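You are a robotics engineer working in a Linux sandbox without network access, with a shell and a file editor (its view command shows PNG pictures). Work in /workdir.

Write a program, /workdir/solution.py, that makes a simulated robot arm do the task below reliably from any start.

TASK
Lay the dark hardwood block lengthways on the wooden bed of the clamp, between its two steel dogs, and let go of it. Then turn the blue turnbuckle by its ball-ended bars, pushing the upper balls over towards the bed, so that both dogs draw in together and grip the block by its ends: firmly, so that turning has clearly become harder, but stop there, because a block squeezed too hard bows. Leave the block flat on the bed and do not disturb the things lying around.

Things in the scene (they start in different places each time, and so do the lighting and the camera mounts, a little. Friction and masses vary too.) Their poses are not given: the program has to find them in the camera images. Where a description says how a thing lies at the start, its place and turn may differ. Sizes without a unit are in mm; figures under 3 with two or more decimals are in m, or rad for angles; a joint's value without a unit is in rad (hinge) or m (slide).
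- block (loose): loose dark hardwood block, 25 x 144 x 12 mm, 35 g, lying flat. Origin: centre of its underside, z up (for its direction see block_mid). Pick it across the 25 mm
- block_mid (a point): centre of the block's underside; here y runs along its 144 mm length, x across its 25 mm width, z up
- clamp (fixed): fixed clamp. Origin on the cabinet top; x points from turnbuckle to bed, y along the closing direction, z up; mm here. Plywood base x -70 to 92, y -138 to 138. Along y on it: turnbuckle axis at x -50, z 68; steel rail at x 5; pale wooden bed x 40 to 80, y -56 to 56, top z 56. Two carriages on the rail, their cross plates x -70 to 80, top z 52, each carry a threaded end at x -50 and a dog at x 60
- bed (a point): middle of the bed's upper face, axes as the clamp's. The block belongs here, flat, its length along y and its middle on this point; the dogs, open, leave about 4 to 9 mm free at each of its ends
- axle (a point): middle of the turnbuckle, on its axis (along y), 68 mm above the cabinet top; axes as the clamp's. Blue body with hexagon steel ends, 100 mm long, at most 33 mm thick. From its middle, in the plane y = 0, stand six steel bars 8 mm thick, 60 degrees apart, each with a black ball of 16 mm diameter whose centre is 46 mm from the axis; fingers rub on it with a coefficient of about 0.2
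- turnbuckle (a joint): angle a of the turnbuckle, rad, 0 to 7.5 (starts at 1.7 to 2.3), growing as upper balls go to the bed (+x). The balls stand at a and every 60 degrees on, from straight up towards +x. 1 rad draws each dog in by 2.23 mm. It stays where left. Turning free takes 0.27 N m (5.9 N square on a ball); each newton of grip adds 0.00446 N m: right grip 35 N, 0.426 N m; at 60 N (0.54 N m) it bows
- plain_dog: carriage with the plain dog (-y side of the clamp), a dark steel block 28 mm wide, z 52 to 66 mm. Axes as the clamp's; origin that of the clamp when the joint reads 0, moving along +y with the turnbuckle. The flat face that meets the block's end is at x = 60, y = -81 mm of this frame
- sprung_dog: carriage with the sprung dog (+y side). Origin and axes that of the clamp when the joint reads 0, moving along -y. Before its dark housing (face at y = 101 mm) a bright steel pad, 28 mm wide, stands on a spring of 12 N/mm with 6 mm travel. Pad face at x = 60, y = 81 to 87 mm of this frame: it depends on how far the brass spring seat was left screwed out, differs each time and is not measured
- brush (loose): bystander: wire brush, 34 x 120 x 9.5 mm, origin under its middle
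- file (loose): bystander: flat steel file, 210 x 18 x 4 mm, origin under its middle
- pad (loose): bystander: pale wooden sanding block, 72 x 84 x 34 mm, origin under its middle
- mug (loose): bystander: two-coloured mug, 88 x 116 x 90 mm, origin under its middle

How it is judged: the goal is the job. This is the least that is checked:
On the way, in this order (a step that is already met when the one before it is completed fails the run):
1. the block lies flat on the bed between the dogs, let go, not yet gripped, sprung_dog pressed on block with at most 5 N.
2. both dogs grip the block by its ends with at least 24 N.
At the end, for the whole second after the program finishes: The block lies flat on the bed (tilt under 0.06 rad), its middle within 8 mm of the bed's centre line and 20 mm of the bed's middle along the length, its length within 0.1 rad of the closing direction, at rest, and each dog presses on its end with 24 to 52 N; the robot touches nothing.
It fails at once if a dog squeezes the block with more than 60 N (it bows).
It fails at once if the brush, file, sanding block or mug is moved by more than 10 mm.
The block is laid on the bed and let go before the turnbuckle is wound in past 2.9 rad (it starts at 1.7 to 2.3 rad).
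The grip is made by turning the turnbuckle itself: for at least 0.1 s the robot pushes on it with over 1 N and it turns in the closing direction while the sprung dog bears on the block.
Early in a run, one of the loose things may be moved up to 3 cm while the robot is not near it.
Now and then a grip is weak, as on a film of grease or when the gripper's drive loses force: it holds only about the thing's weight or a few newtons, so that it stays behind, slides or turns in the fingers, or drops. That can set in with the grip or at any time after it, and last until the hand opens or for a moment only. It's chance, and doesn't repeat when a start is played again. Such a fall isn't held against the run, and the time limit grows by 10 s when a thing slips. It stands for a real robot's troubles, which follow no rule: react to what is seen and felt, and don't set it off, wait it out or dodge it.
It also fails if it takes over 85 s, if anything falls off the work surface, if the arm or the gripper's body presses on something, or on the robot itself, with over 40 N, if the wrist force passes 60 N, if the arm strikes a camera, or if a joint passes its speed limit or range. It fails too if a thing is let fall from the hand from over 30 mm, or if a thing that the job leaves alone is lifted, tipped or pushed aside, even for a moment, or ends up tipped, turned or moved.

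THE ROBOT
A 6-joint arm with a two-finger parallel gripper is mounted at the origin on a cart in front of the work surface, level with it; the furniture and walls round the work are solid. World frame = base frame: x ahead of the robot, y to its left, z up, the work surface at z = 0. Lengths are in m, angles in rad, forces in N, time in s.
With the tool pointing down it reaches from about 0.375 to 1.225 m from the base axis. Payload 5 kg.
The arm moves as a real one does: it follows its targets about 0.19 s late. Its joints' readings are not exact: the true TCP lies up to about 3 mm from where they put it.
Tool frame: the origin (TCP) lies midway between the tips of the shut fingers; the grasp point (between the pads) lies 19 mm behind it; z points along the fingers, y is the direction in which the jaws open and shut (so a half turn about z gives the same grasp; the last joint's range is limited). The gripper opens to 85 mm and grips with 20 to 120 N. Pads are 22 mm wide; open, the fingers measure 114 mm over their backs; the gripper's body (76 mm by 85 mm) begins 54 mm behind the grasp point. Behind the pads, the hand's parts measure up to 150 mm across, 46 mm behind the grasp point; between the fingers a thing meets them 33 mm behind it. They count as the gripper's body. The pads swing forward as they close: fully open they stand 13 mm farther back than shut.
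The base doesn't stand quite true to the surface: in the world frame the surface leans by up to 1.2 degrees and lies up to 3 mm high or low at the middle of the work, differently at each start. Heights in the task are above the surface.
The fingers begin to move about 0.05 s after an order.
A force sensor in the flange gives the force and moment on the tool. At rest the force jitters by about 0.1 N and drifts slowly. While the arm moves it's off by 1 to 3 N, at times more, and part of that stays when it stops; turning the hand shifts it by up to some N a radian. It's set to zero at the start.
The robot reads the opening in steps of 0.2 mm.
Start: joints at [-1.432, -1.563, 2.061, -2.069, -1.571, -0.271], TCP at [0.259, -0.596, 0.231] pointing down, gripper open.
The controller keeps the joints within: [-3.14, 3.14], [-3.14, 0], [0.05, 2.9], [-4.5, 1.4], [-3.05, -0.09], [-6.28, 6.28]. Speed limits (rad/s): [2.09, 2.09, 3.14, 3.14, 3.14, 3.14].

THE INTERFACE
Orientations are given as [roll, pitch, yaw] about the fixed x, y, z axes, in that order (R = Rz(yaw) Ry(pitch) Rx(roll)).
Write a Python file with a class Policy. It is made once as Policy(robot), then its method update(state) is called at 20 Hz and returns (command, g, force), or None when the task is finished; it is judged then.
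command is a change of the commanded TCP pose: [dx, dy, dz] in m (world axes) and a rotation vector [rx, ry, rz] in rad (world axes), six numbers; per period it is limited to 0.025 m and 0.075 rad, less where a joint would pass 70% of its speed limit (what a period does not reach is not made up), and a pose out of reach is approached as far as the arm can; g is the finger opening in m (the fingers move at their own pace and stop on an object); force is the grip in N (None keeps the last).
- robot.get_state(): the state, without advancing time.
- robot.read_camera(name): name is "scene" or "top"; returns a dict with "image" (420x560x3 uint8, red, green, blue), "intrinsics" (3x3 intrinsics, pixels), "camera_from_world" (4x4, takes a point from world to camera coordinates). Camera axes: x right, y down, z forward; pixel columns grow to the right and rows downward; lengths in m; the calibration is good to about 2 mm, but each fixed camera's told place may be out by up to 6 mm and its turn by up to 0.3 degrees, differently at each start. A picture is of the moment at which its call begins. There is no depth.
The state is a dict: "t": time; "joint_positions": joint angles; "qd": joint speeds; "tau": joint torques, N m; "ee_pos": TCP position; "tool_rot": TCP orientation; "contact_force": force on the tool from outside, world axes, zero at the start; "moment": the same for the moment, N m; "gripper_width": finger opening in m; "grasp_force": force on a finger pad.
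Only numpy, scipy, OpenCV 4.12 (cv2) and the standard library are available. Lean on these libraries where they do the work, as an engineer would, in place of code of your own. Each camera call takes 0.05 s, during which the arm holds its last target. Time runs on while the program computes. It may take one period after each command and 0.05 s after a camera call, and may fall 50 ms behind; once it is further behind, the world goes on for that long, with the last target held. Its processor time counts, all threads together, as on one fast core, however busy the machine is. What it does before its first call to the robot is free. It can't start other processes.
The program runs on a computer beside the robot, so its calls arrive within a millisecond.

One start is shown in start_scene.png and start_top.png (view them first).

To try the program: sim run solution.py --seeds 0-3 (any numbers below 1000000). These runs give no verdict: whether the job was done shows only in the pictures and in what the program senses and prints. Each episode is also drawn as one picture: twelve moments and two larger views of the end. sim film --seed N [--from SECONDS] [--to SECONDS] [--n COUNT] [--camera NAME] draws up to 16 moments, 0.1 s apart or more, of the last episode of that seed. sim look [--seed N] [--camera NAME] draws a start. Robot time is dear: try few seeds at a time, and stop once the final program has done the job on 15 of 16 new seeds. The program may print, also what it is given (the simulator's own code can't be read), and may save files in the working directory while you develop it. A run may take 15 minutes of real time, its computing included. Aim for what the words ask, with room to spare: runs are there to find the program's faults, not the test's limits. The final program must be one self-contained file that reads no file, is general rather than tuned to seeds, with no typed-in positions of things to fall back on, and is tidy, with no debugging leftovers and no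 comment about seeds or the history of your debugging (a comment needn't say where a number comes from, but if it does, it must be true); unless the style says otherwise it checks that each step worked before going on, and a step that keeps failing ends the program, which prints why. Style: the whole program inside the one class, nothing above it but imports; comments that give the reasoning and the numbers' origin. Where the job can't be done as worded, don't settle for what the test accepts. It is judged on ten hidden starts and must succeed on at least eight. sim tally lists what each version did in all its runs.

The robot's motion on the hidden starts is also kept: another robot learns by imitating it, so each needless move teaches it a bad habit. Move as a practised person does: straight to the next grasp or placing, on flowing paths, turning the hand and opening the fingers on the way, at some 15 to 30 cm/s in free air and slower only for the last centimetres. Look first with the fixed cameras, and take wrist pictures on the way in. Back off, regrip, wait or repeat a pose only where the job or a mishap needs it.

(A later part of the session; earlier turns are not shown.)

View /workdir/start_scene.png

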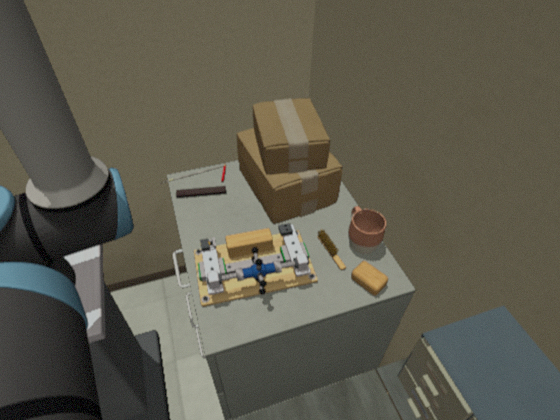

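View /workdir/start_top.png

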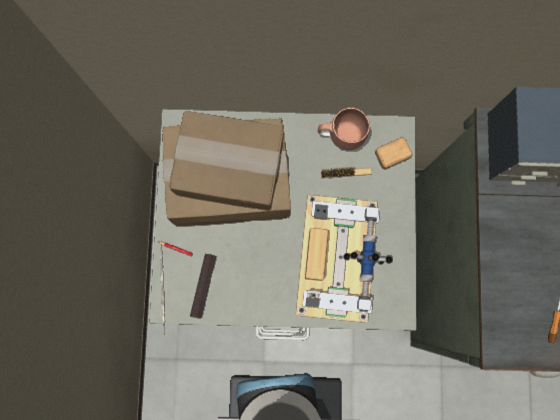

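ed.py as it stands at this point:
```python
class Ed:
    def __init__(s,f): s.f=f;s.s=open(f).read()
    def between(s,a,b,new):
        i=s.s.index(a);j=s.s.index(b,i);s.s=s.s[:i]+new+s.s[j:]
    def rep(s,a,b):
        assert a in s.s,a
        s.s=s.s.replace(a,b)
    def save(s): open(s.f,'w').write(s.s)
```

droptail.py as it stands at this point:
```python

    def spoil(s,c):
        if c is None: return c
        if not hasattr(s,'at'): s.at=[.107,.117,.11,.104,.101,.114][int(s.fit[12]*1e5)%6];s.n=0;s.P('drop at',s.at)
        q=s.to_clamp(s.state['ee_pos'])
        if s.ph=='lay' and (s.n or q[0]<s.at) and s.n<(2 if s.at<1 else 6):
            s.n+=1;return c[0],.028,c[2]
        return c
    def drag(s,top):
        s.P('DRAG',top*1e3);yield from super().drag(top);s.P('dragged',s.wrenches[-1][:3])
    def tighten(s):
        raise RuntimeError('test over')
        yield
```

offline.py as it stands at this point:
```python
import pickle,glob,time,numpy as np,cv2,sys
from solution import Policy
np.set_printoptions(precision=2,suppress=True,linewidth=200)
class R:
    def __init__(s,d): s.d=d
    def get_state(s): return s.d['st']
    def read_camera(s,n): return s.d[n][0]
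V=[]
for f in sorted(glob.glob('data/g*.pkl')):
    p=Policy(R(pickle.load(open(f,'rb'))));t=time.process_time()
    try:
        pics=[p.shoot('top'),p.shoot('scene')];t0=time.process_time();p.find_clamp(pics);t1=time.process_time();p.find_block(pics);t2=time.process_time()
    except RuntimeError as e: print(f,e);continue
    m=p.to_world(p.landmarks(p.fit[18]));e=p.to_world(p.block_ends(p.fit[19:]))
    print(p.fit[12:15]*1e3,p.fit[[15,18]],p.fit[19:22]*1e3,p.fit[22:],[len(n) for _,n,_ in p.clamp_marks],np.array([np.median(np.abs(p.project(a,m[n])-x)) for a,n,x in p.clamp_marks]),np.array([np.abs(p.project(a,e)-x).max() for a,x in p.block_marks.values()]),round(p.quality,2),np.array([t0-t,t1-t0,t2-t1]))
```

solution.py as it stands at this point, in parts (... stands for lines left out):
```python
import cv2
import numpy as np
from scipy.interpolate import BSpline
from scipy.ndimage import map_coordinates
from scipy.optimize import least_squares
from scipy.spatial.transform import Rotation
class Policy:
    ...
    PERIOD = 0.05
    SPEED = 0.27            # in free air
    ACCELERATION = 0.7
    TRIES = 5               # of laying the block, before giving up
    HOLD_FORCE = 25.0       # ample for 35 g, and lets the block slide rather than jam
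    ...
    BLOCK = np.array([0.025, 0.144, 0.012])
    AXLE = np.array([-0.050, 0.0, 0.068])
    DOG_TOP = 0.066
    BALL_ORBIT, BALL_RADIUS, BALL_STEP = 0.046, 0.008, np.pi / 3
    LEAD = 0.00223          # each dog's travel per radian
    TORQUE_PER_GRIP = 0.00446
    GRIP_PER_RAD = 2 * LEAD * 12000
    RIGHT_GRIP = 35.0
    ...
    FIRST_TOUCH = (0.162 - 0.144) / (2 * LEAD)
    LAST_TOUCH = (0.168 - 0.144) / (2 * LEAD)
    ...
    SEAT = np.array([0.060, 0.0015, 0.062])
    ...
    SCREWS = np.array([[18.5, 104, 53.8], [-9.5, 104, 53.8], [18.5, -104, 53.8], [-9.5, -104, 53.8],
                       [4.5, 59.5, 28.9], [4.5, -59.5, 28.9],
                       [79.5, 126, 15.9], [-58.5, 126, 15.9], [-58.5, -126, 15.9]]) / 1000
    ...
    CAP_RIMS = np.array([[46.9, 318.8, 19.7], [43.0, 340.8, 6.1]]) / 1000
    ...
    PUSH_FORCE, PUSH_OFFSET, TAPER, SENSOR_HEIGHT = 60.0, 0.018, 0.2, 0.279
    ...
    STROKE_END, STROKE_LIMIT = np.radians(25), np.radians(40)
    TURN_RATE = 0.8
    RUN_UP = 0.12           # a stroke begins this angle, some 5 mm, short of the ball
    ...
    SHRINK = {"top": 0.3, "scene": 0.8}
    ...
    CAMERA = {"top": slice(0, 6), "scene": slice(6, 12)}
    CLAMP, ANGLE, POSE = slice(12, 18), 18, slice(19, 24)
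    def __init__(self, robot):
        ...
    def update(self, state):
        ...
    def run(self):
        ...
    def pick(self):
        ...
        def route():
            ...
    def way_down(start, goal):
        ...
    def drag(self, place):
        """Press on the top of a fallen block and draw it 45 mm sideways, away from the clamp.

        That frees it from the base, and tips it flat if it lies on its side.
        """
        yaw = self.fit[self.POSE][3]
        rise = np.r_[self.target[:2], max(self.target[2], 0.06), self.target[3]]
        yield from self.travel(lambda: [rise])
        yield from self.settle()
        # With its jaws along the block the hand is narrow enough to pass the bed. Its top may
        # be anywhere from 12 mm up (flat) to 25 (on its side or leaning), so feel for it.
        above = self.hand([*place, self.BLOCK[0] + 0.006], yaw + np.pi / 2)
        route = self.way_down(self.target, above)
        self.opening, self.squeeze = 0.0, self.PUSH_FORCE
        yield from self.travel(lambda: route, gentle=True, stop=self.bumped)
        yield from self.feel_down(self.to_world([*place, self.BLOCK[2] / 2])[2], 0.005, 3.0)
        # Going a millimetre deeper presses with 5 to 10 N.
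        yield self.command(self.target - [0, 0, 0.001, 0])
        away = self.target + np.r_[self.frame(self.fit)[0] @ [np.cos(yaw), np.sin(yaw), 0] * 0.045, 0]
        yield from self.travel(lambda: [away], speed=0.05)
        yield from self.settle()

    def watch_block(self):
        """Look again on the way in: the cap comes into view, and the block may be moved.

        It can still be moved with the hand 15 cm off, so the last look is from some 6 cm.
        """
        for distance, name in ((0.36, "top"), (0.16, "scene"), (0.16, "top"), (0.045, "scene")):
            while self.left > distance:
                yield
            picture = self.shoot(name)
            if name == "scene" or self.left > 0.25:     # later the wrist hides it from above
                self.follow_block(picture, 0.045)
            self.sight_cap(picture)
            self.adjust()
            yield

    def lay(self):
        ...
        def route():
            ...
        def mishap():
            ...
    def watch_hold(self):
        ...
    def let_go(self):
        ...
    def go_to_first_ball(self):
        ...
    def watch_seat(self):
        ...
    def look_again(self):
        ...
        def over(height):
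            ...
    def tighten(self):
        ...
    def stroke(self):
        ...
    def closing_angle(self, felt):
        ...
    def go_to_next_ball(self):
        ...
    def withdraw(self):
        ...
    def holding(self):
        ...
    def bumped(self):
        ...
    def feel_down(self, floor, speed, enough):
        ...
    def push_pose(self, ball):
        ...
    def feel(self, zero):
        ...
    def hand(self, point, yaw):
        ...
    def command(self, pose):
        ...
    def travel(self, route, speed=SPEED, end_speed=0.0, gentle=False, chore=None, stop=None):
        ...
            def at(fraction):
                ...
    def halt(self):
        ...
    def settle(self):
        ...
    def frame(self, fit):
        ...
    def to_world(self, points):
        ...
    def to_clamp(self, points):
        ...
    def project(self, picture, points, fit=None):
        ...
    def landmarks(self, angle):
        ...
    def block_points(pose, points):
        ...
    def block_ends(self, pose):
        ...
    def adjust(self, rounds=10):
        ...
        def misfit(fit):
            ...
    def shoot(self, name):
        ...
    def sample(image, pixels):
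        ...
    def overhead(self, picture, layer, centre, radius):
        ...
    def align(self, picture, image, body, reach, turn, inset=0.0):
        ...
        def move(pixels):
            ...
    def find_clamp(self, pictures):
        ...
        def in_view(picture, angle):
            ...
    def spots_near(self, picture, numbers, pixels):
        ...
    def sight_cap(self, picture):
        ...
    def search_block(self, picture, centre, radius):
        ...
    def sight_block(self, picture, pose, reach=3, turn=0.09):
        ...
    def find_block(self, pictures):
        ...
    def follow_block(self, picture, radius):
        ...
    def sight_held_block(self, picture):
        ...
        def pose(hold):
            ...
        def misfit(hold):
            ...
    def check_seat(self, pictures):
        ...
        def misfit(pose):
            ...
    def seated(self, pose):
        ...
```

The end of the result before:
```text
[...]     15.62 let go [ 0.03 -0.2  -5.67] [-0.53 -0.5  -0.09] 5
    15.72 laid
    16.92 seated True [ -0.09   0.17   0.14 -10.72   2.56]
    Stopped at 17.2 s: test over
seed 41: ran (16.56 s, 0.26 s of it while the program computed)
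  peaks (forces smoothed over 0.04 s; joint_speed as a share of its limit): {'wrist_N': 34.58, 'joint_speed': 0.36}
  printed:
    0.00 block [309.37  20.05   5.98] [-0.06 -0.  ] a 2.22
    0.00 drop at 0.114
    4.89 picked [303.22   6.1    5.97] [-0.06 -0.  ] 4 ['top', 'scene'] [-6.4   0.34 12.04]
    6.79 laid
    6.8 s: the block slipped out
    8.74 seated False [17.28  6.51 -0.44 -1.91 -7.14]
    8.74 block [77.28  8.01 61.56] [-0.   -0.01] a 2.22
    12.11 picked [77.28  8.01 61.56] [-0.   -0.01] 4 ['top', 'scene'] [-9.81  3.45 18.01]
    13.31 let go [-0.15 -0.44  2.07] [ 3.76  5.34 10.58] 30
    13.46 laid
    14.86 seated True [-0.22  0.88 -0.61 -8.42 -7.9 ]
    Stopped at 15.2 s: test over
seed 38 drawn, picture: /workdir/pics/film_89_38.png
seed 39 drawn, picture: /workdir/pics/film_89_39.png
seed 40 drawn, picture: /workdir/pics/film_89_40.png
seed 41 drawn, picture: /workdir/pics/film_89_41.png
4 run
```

```bash
cd /workdir; python3 - <<'E'
from ed import Ed
e=Ed('solution.py')
e.between("        yield from self.feel_down(self.to_world([*place","    def watch_block",'''        free = self.state["contact_force"]
        yield from self.feel_down(self.to_world([*place, self.BLOCK[2] / 2])[2], 0.005, 3.0)
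        # Going a millimetre deeper presses with 5 to 10 N.
        yield self.command(self.target - [0, 0, 0.001, 0])
        # A block on its side tips over its lower edge, which lifts the far upper one by
        # 2.7 mm (to the 27.7 mm diagonal) in the first 12 mm. The fingers follow that arc.
        on_side = self.to_clamp(self.target[:3])[2] > 0.021
        steps = [(0.0056, 0.0027), (0.018, 0.0027), (0.022, 0.0027)] if on_side else [(0.045, 0.0)]
        away = self.frame(self.fit)[0] @ [np.cos(yaw), np.sin(yaw), 0]
        route = [self.target + np.r_[far * away + [0, 0, up], 0] for far, up in steps]
        yield from self.travel(lambda: route, speed=0.015 if on_side else 0.05,
                               stop=lambda: np.linalg.norm(self.state["contact_force"] - free) > 35)
        yield from self.settle()

''')
e.rep("draw it 45 mm sideways, away","draw it sideways, away")
e.save()
E
sed -i 's/\[.107,.117,.11,.104,.101,.114\]/[1,.122,.112,.104,.097,.13]/' droptail.py; cat solution.py devtail.py > dev.py; cat dev.py droptail.py > drop.py; sim run drop.py --seeds 37,32 | grep -v "logs/\|held"
```

```text
seed 37: ran (17.8 s, 0.25 s of it while the program computed)
  peaks (forces smoothed over 0.04 s; joint_speed as a share of its limit): {'wrist_N': 36.83, 'joint_speed': 0.37}
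  printed:
    0.00 block [242.44  -5.32   5.99] [ 0.61 -0.  ] a 1.82
    0.00 drop at 0.104
    5.02 picked [232.32  17.36   6.  ] [ 0.6 -0. ] 4 ['scene'] [-5.87  0.92 12.43]
    6.82 laid
    6.8 s: the block slipped out
    8.77 seated False [ 85.82  20.65 -56.   -67.78   0.43]
    8.77 block [145.82  22.15   6.  ] [-0.07  0.  ] a 1.82
    12.55 picked [145.82  22.15   6.  ] [-0.07  0.  ] 4 ['top', 'scene'] [-15.17   3.84  33.23]
    14.80 let go [-0.07  0.1  -1.83] [-13.61   5.74  25.87] 28
    14.90 laid
    16.15 seated True [ 0.43 -0.32  0.11  0.44 -4.15]
    Stopped at 16.4 s: test over
seed 32: ran (24.2 s, 0.25 s of it while the program computed)
  peaks (forces smoothed over 0.04 s; joint_speed as a share of its limit): {'wrist_N': 35.01, 'joint_speed': 0.44}
  printed:
    0.00 block [329.51  29.29   6.01] [0.22 0.  ] a 1.9
    0.00 drop at 0.13
    4.78 picked [329.64  29.35   6.  ] [ 0.22 -0.  ] 4 ['top', 'scene'] [-7.1  -0.35 12.92]
    6.62 laid
    6.6 s: the block slipped out
    8.57 seated False [ 60.88  11.12 -56.02   1.02   0.42]
    8.57 block [120.88  12.62   5.98] [0. 0.] a 1.89
    8.57 DRAG [120.88  12.62]
    16.30 dragged [-1.37 -4.59  6.99]
    16.30 picked [120.88  12.62   5.98] [0. 0.] 4 ['top', 'scene'] [-0.39 -0.71  0.95]
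    16.3 s: the block lay against the clamp
    17.05 seated False [105.12  11.15 -56.    13.69   0.01]
    17.05 block [165.12  12.65   6.  ] [0.01 0.  ] a 1.9
    19.45 picked [165.12  12.65   6.  ] [0.01 0.  ] 4 ['scene'] [-7.53  2.17 14.12]
    21.20 let go [-0.05 -0.4  -2.42] [-4.78  7.5  24.25] 28
    21.30 laid
    22.50 seated True [ 1.29  0.03  0.49 -8.03  9.6 ]
    Stopped at 22.8 s: test over
seed 32 drawn, picture: /workdir/pics/film_91_32.png
seed 37 drawn, picture: /workdir/pics/film_91_37.png
2 run
```

```bash
cd /workdir; sed -n '/def look_again/,/def frame/p' solution.py; awk 'length>115' solution.py; python3 -m pyflakes solution.py 2>&1 | head; OMP_NUM_THREADS=1 python3 - <<'E'
import re
s=open('/workdir/offline.py').read().replace("round(p.quality,2),","").replace("print(p.fit[12:15]","0 and print(p.fit[12:15]");exec(s);print('stills ok')
E
```

```text
    def look_again(self):
        """Find the block after a mishap. Returns whether it already lies right."""
        if self.opening == 0 and self.state["gripper_width"] > 0.002:
            yield from self.let_go()
        here = self.to_clamp(self.target[:3])

        def over(height):
            return np.r_[self.to_world([*here[:2], max(height, here[2])]), self.target[3]]

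        # The scene camera sees under the lifted hand. That is enough if the block lies
        # well clear of the clamp, since its height is then known.
        yield from self.travel(lambda: [over(0.06 if here[0] > 0.16 else 0.15)])
        self.opening = 0.042
        yield from self.settle()
        scene = self.shoot("scene")
        self.on_table, self.block_marks = True, {}
        self.fit[self.POSE] = np.r_[here[:2], self.BLOCK[2] / 2, 0, 0]
        self.follow_block(scene, 0.10)
        if not self.block_marks or self.block_ends(self.fit[self.POSE])[:, 0].min() < 0.15:
            # It may lie at any height: uncover it for the top camera too.
            route = [over(0.16), self.hand([-0.07, 0, 0.16], 0)]
            yield from self.travel(lambda: route)
            yield from self.settle()
            self.on_table = False
            self.find_block([self.shoot("top"), scene])
            self.on_table = self.block_ends(self.fit[self.POSE])[:, 0].min() > 0.11
        self.adjust()
        return self.seated(self.fit[self.POSE])

    def tighten(self):
        """Push ball after ball over the top until the dogs grip. Returns the grip."""
        self.turned = self.fit[self.ANGLE] - self.ball      # the turnbuckle's angle less the ball's
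        self.free, self.loaded = [], []                     # samples of the torque, and of (angle, grip)
        self.goal = np.inf
        while True:
            trouble = yield from self.stroke()
            # The arm gives a little, so the ball may stop up to 0.1 rad short.
            if not trouble and self.turned + self.ball > self.goal - 0.1:
                return self.RIGHT_GRIP + (self.turned + self.ball - self.goal) * self.GRIP_PER_RAD
            if self.turned + self.ball > self.LAST_TOUCH + 1.0:
                trouble = "the dogs are wound in, but turning has not become harder"
            if trouble:
                yield from self.withdraw()
                raise RuntimeError(trouble)
            self.ball -= self.BALL_STEP
            self.turned += self.BALL_STEP
            yield from self.go_to_next_ball()

    def stroke(self):
        """Push one ball along its arc, to the stroke's end or to the right grip."""
        order, touches, waited = self.ball - self.RUN_UP, 0, 0
        while True:
            # Arm and fingers give about 0.03 rad under the push.
            last = self.goal - self.turned < self.STROKE_LIMIT
            end = self.goal - self.turned + 0.03 if last else self.STROKE_END
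            waited += order >= end
            if waited > (6 if last else 2):      # periods for the lagging arm to get there
                return None
            if not touches and (order > self.ball + 0.4 or waited > 1):
                return "the fingers missed the ball"
            order = max(order, min(order + self.TURN_RATE * self.PERIOD, end))
            yield self.command(self.push_pose(order))
            # The sensor's zero wanders as the arm moves, so take it in each run-up.
            if not touches:
                zero = np.mean(self.wrenches[-9:-2], axis=0)
            ball, torque = self.feel(zero)
            if np.linalg.norm(self.state["contact_force"] - zero[:3]) > 30:
                return "the turnbuckle is jammed"
            # Half the free torque of 0.27 N m means the fingers are on the ball.
            if torque < 0.135:
                continue
            self.ball, touches = ball, touches + 1
            # Leave out the jolt of meeting the ball, and the slowing at the end.
            if touches <= 2 or waited > 2:
                continue
            if self.turned + self.STROKE_END < self.FIRST_TOUCH:
                self.free.append(torque)
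            else:
                # The strokes made while the dogs were surely free tell this clamp's friction.
                self.loaded.append((self.turned + ball, (torque - np.median(self.free)) / self.TORQUE_PER_GRIP))
                self.goal = self.closing_angle(self.loaded)

    def closing_angle(self, felt):
        """The angle for the right grip, or infinity while no rise is felt.

        The grip is nil until the dogs touch, then rises at the spring's known rate, so
        only the angle of touch has to be fitted, and all samples help to fix it.
        """
        angle, grip = np.transpose(felt)
        touch = np.arange(self.FIRST_TOUCH - 0.4, angle[-1] + 0.02, 0.005)
        if not len(touch):
            return np.inf
        model = self.GRIP_PER_RAD * np.maximum(angle - touch[:, None], 0)
        touch = touch[np.abs(model - grip).sum(axis=1).argmin()]
        # Samples scatter by 2 to 3 N, so wait for 12 N before believing the rise.
        if (angle[-1] - touch) * self.GRIP_PER_RAD < 12:
            return np.inf
        return touch + self.RIGHT_GRIP / self.GRIP_PER_RAD

    def go_to_next_ball(self):
        """Hop back over the next ball, 16 mm above it since the lagging arm cuts corners."""
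        entry = self.push_pose(self.ball - self.RUN_UP)
        height = self.AXLE[2] + self.BALL_ORBIT * np.cos(self.ball) + self.BALL_RADIUS + 0.016
        route = [self.hand([self.to_clamp(self.target[:3])[0] - 0.002, 0, height], 0),
                 self.hand([self.to_clamp(entry[:3])[0] - 0.004, 0, height], 0), entry]
        yield from self.travel(lambda: route, speed=0.16, end_speed=0.03)

    def withdraw(self):
        """Lift the fingers off the ball and clear of the turnbuckle."""
        here = self.to_clamp(self.target[:3])
        route = [self.hand([here[0] - 0.003, 0, here[2] + 0.03], 0), self.hand([here[0] - 0.03, 0, 0.17], 0)]
        yield from self.travel(lambda: route, speed=0.2)
        yield from self.settle()

    # ------------------------------------------------------------------ feeling

    def holding(self):
        return self.opening == 0 and abs(self.state["gripper_width"] - self.BLOCK[0]) < 0.004

    def bumped(self):
        """A jump in force well beyond the 1 to 3 N that moving puts on the sensor."""
        return np.linalg.norm((self.wrenches[-1] - np.median(self.wrenches, axis=0))[:3]) > 10

    def feel_down(self, floor, speed, enough):
        """Sink until something bears up on the hand, or to the floor height, and stop there.

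        Arm and clamp are stiff (some 70 N/mm in a trial), hence only millimetres a second.
        """
        free = []
        while self.target[2] > floor:
            up = [wrench[2] for wrench in self.wrenches[-2:]]
            # The zero settles as the arm slows down, so it is learnt in the first 0.4 s.
            if len(free) < 8:
                free.append(up[1])
            rise = np.array(up) - np.median(free)
            if rise[1] > enough + 2.5 or rise.min() > enough:
                yield self.command(np.r_[self.target[:2], self.state["ee_pos"][2] + 0.0007, self.target[3]])
                return
            yield self.command(self.target - [0, 0, speed * self.PERIOD, 0])

    def push_pose(self, ball):
        """The hand pose that holds a ball at this angle from straight up.

        The tips start 17 mm below the ball's centre and climb 9 mm per radian. So the ball
        rolls down the finger with little rubbing, and the tips stay off its bar.
        """
        depth = 0.0115 - 0.009 * min(ball, 0.5)
        return self.hand(self.AXLE + [self.BALL_ORBIT * np.sin(ball) - self.PUSH_OFFSET - self.TAPER * depth,
                                      0, self.BALL_ORBIT * np.cos(ball) - depth], 0)

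    def feel(self, zero):
        """The pushed ball's angle and the torque on the turnbuckle."""
        x, _, z = self.to_clamp(self.state["ee_pos"]) - self.AXLE
        ball = 0.0
        for _ in range(4):
            depth = self.BALL_ORBIT * np.cos(ball) - z
            ball = np.arcsin(np.clip((x + self.PUSH_OFFSET + self.TAPER * depth) / self.BALL_ORBIT, -1, 1))
        axes, _ = self.frame(self.fit)
        down = (self.state["contact_force"] - zero[:3]) @ axes[:, 2]
        moment = (self.state["moment"] - zero[3:]) @ axes[:, 1]
        # Over the hand's long lever the moment gives the forward push with less noise
        # than the force reading does. The finger's back is 12 mm ahead of the TCP.
        forward = (moment + 0.012 * down) / (self.SENSOR_HEIGHT - depth)
        torque = (forward * (self.BALL_ORBIT * np.cos(ball) + self.TAPER * self.BALL_RADIUS)
                  + down * (self.BALL_ORBIT * np.sin(ball) - self.BALL_RADIUS))
        return ball, torque

    # ------------------------------------------------------------------ moving

    def hand(self, point, yaw):
        """The hand pose at a clamp-frame point with the jaws across a block of this yaw."""
        turn = self.fit[self.CLAMP][3] + yaw + np.pi / 2 - self.target[3]
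        # Half a turn gives the same grasp: take the nearer one.
        return np.r_[self.to_world(point), self.target[3] + (turn + np.pi / 2) % np.pi - np.pi / 2]

    def command(self, pose):
        """Step towards a hand pose, inside the limits so that the running sum stays true."""
        step = pose - self.target
        step /= max(1.0, np.linalg.norm(step[:3]) / 0.0245, abs(step[3]) / 0.07)
        self.target = self.target + step
        return np.r_[step[:3], 0, 0, step[3]], self.opening, self.squeeze

    def travel(self, route, speed=SPEED, end_speed=0.0, gentle=False, chore=None, stop=None):
        """Follow a spline that rounds the corners of route(), with a ramped speed.

        The route is asked for each period, so new sightings bend the path, and the chore
        (a generator) gets one turn per period. A gentle move slows early, so that it can
        still be halted close to its end. Returns True if stop() cut the move short.
        """
        start, last = self.target.copy(), self.state["t"] - self.PERIOD
        share, pace, slack, place = 0.0, 0.0, np.zeros(4), None
        self.left = np.inf
        while True:
            corners = np.array([start, *route()])
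            degree = min(2, len(corners) - 1)
            knots = np.pad(np.linspace(0, 1, len(corners) - degree + 1), degree, mode="edge")
            path = BSpline(knots, corners, degree)(np.linspace(0, 1, 120))
            # A radian of the hand's turn counts as 0.2 m, which keeps it under its limit.
            along = np.r_[0, np.linalg.norm(np.diff(path, axis=0) * [1, 1, 1, 0.2], axis=1).cumsum()]
            length = max(along[-1], 1e-6)

            def at(fraction):
                return np.array([np.interp(fraction * length, along, column) for column in path.T])

            # A change of route is faded in, not jumped to.
            if place is not None:
                slack = 0.7 * (slack + place - at(share))
            # Camera calls take time too: go by the clock.
            elapsed, last = min(self.state["t"] - last, 2 * self.PERIOD), self.state["t"]
            brake = self.ACCELERATION * self.PERIOD / 2
            braking = np.sqrt(brake ** 2 + 2 * 0.6 * self.ACCELERATION * (1 - share) * length) - brake
            if gentle:
                braking = min(braking, 0.008 + 3.5 * (1 - share) * length)
                if self.left < 0.05 and np.linalg.norm(slack[:2]) > 0.005:
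                    braking = 0.0       # line up with the new goal before going lower
            pace = min(speed, pace + self.ACCELERATION * elapsed, max(braking, end_speed, 0.01))
            share = min(1.0, share + pace * elapsed / length)
            self.left, place = (1 - share) * length, at(share)
            yield self.command(place + slack)
            if chore and next(chore, "over") == "over":
                chore = None
            if stop and stop():
                yield from self.halt()
                return True
            if share == 1 and not chore and np.abs(place - self.target).max() < 0.0005:
                return False

    def halt(self):
        """Call the lagging arm back to 15 mm above where it is, which brakes a descent soonest."""
        pose = np.r_[self.state["ee_pos"] + [0, 0, 0.015], self.target[3]]
        while np.abs(pose - self.target).max() > 1e-4:
            yield self.command(pose)

    def settle(self):
        """Let the arm catch up with its target."""
        for _ in range(10):
            if np.linalg.norm(self.state["ee_pos"] - self.target[:3]) < 0.002:
                break
            yield self.command(self.target)

    # ------------------------------------------------------------------ geometry

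    def frame(self, fit):
stills ok
```

```bash
cd /workdir; sim run solution.py --seeds 100-115 | grep -v "printed:\|drawn" | sed 's/peaks (forces.*limit)//'; ls -t pics | head -3
```

```text
seed 100: ran (18.48 s, 0.18 s of it while the program computed)
  : {'wrist_N': 25.09, 'joint_speed': 0.37}
    Done: the block lies on the bed, gripped with about 36 N
seed 101: ran (22.68 s, 0.18 s of it while the program computed)
  : {'wrist_N': 16.53, 'joint_speed': 0.34}
    Done: the block lies on the bed, gripped with about 36 N
seed 102: ran (19.67 s, 0.17 s of it while the program computed)
  : {'wrist_N': 19.45, 'joint_speed': 0.33}
    Done: the block lies on the bed, gripped with about 35 N
seed 103: ran (20.48 s, 0.18 s of it while the program computed)
  : {'wrist_N': 27.53, 'joint_speed': 0.32}
    Done: the block lies on the bed, gripped with about 35 N
seed 104: ran (20.38 s, 0.18 s of it while the program computed)
  : {'wrist_N': 19.4, 'joint_speed': 0.31}
    Done: the block lies on the bed, gripped with about 35 N
seed 105: ran (20.67 s, 0.17 s of it while the program computed)
  : {'wrist_N': 20.22, 'joint_speed': 0.39}
    Done: the block lies on the bed, gripped with about 35 N
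seed 106: ran (20.67 s, 0.17 s of it while the program computed)
  : {'wrist_N': 14.56, 'joint_speed': 0.39}
    Done: the block lies on the bed, gripped with about 35 N
seed 107: ran (23.51 s, 0.16 s of it while the program computed)
  : {'wrist_N': 16.45, 'joint_speed': 0.41}
    Done: the block lies on the bed, gripped with about 34 N
seed 108: ran (21.03 s, 0.18 s of it while the program computed)
  : {'wrist_N': 21.39, 'joint_speed': 0.35}
    Done: the block lies on the bed, gripped with about 35 N
seed 109: ran (21.15 s, 0.2 s of it while the program computed)
  : {'wrist_N': 13.25, 'joint_speed': 0.37}
    Done: the block lies on the bed, gripped with about 35 N
seed 110: ran (19.89 s, 0.19 s of it while the program computed)
  : {'wrist_N': 17.49, 'joint_speed': 0.32}
    Done: the block lies on the bed, gripped with about 35 N
seed 111: ran (20.88 s, 0.18 s of it while the program computed)
  : {'wrist_N': 21.07, 'joint_speed': 0.36}
    Done: the block lies on the bed, gripped with about 33 N
seed 112: ran (20.68 s, 0.18 s of it while the program computed)
  : {'wrist_N': 27.31, 'joint_speed': 0.33}
    Done: the block lies on the bed, gripped with about 36 N
seed 113: ran (17.99 s, 0.19 s of it while the program computed)
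  : {'wrist_N': 27.02, 'joint_speed': 0.3}
    Done: the block lies on the bed, gripped with about 35 N
seed 114: ran (19.4 s, 0.15 s of it while the program computed)
  : {'wrist_N': 14.48, 'joint_speed': 0.36}
    Done: the block lies on the bed, gripped with about 35 N
seed 115: ran (21.23 s, 0.18 s of it while the program computed)
  : {'wrist_N': 21.54, 'joint_speed': 0.32}
    Done: the block lies on the bed, gripped with about 30 N
16 run
film_107_115.png
film_107_114.png
film_107_113.png
```

```bash
cd /workdir; python3 - <<'E'
import cv2,numpy as np
V=[cv2.resize(cv2.imread(f'pics/film_107_{s}.png')[770:1070,140:500],None,fx=1.3,fy=1.3,interpolation=cv2.INTER_CUBIC) for s in range(100,116)]
cv2.imwrite('pics/S.png',np.vstack([np.hstack(V[i*4:i*4+4]) for i in range(4)]))
E
sim tally | tail -30; grep -n "seed\|print" solution.py
```

View /workdir/pics/S.png

```text
versions 1-6: 38 runs
version 7, drop.py: 8 runs, on seeds 2-9; peak wrist force 71 N, highest fall 67 mm, largest shift of a thing to be left alone 0 mm
version 8, drop.py: 8 runs, on seeds 2-5,9-12; peak wrist force 60 N, highest fall 67 mm, largest shift of a thing to be left alone 0 mm
version 9, t.py: 1 runs, on seeds 11; peak wrist force 3 N, highest fall 0 mm, largest shift of a thing to be left alone 0 mm
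version 10, t.py: 1 runs, on seeds 11; peak wrist force 60 N, highest fall 0 mm, largest shift of a thing to be left alone 0 mm
version 11, dev.py: 8 runs, on seeds 11,13-19; peak wrist force 32 N, highest fall 0 mm, largest shift of a thing to be left alone 0 mm
version 12, dev.py: 11 runs, on seeds 4,6,15,20-27; peak wrist force 26 N, highest fall 0 mm, largest shift of a thing to be left alone 0 mm
version 13, drop.py: 8 runs, on seeds 30-37; peak wrist force 63 N, highest fall 37 mm, largest shift of a thing to be left alone 0 mm
version 14, drop.py: 1 runs, on seeds 37; peak wrist force 13 N, highest fall 25 mm, largest shift of a thing to be left alone 0 mm
version 15, drop.py: 1 runs, on seeds 37; peak wrist force 61 N, highest fall 22 mm, largest shift of a thing to be left alone 0 mm
version 16, drop.py: 4 runs, on seeds 38-41; peak wrist force 35 N, highest fall 36 mm, largest shift of a thing to be left alone 0 mm
version 17, drop.py: 2 runs, on seeds 32,37; peak wrist force 37 N, highest fall 50 mm, largest shift of a thing to be left alone 0 mm
version 18, solution.py as it stands: 16 runs, on seeds 100-115; peak wrist force 28 N, highest fall 0 mm, largest shift of a thing to be left alone 0 mm
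91:            print(f"Stopped at {state['t']:.1f} s: {reason}")
112:            print(f"{self.state['t']:.1f} s: {trouble}")
120:        print(f"Done: the block lies on the bed, gripped with about {grip:.0f} N")
```

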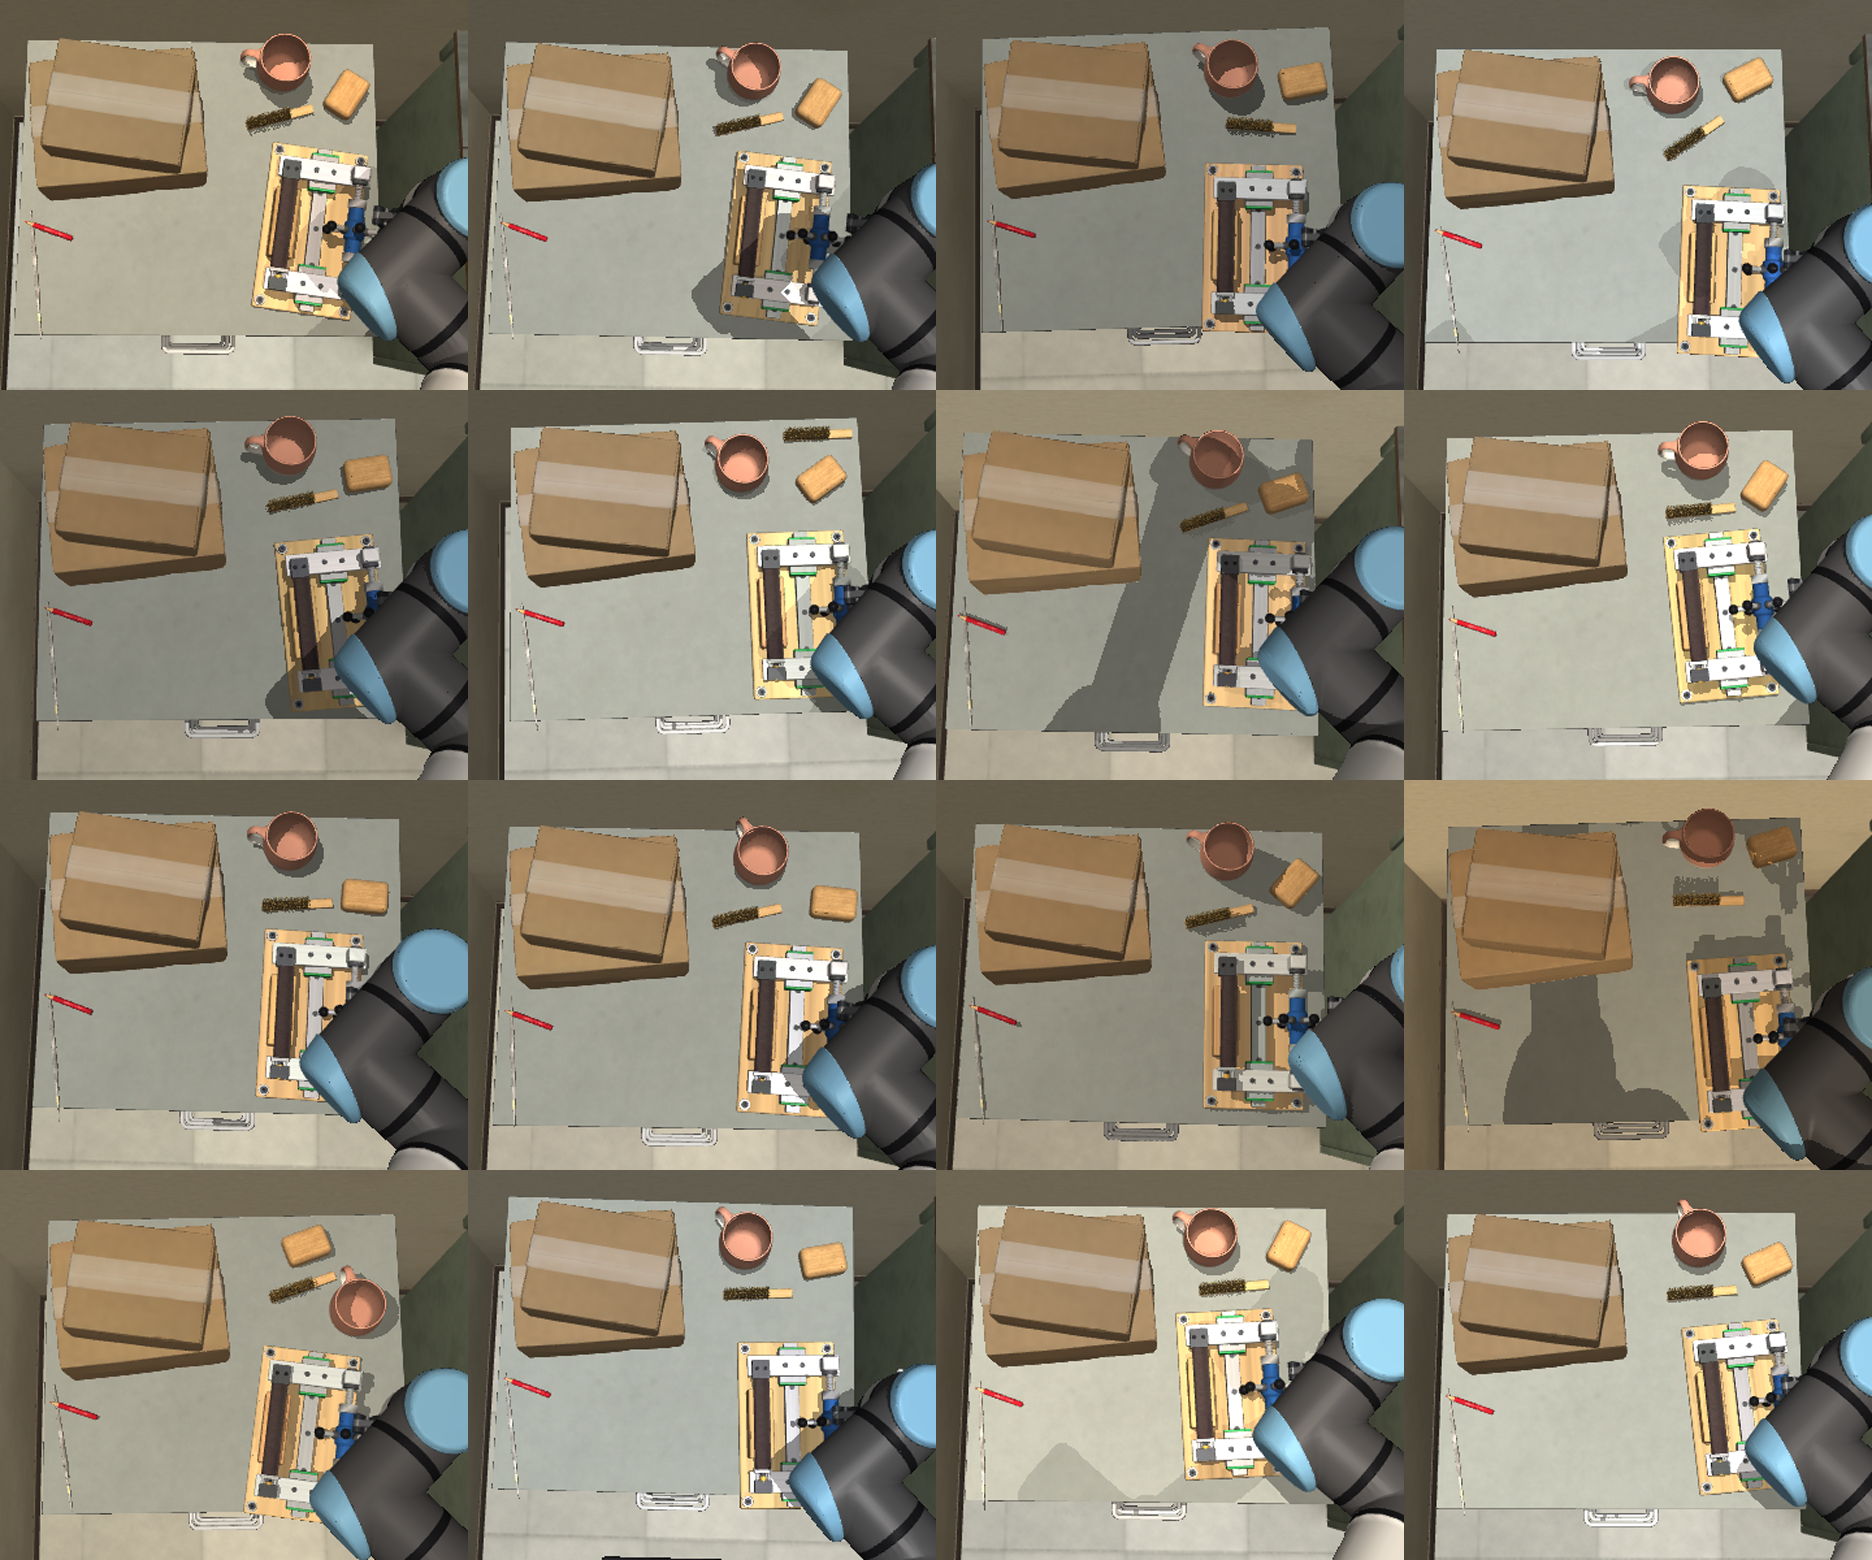

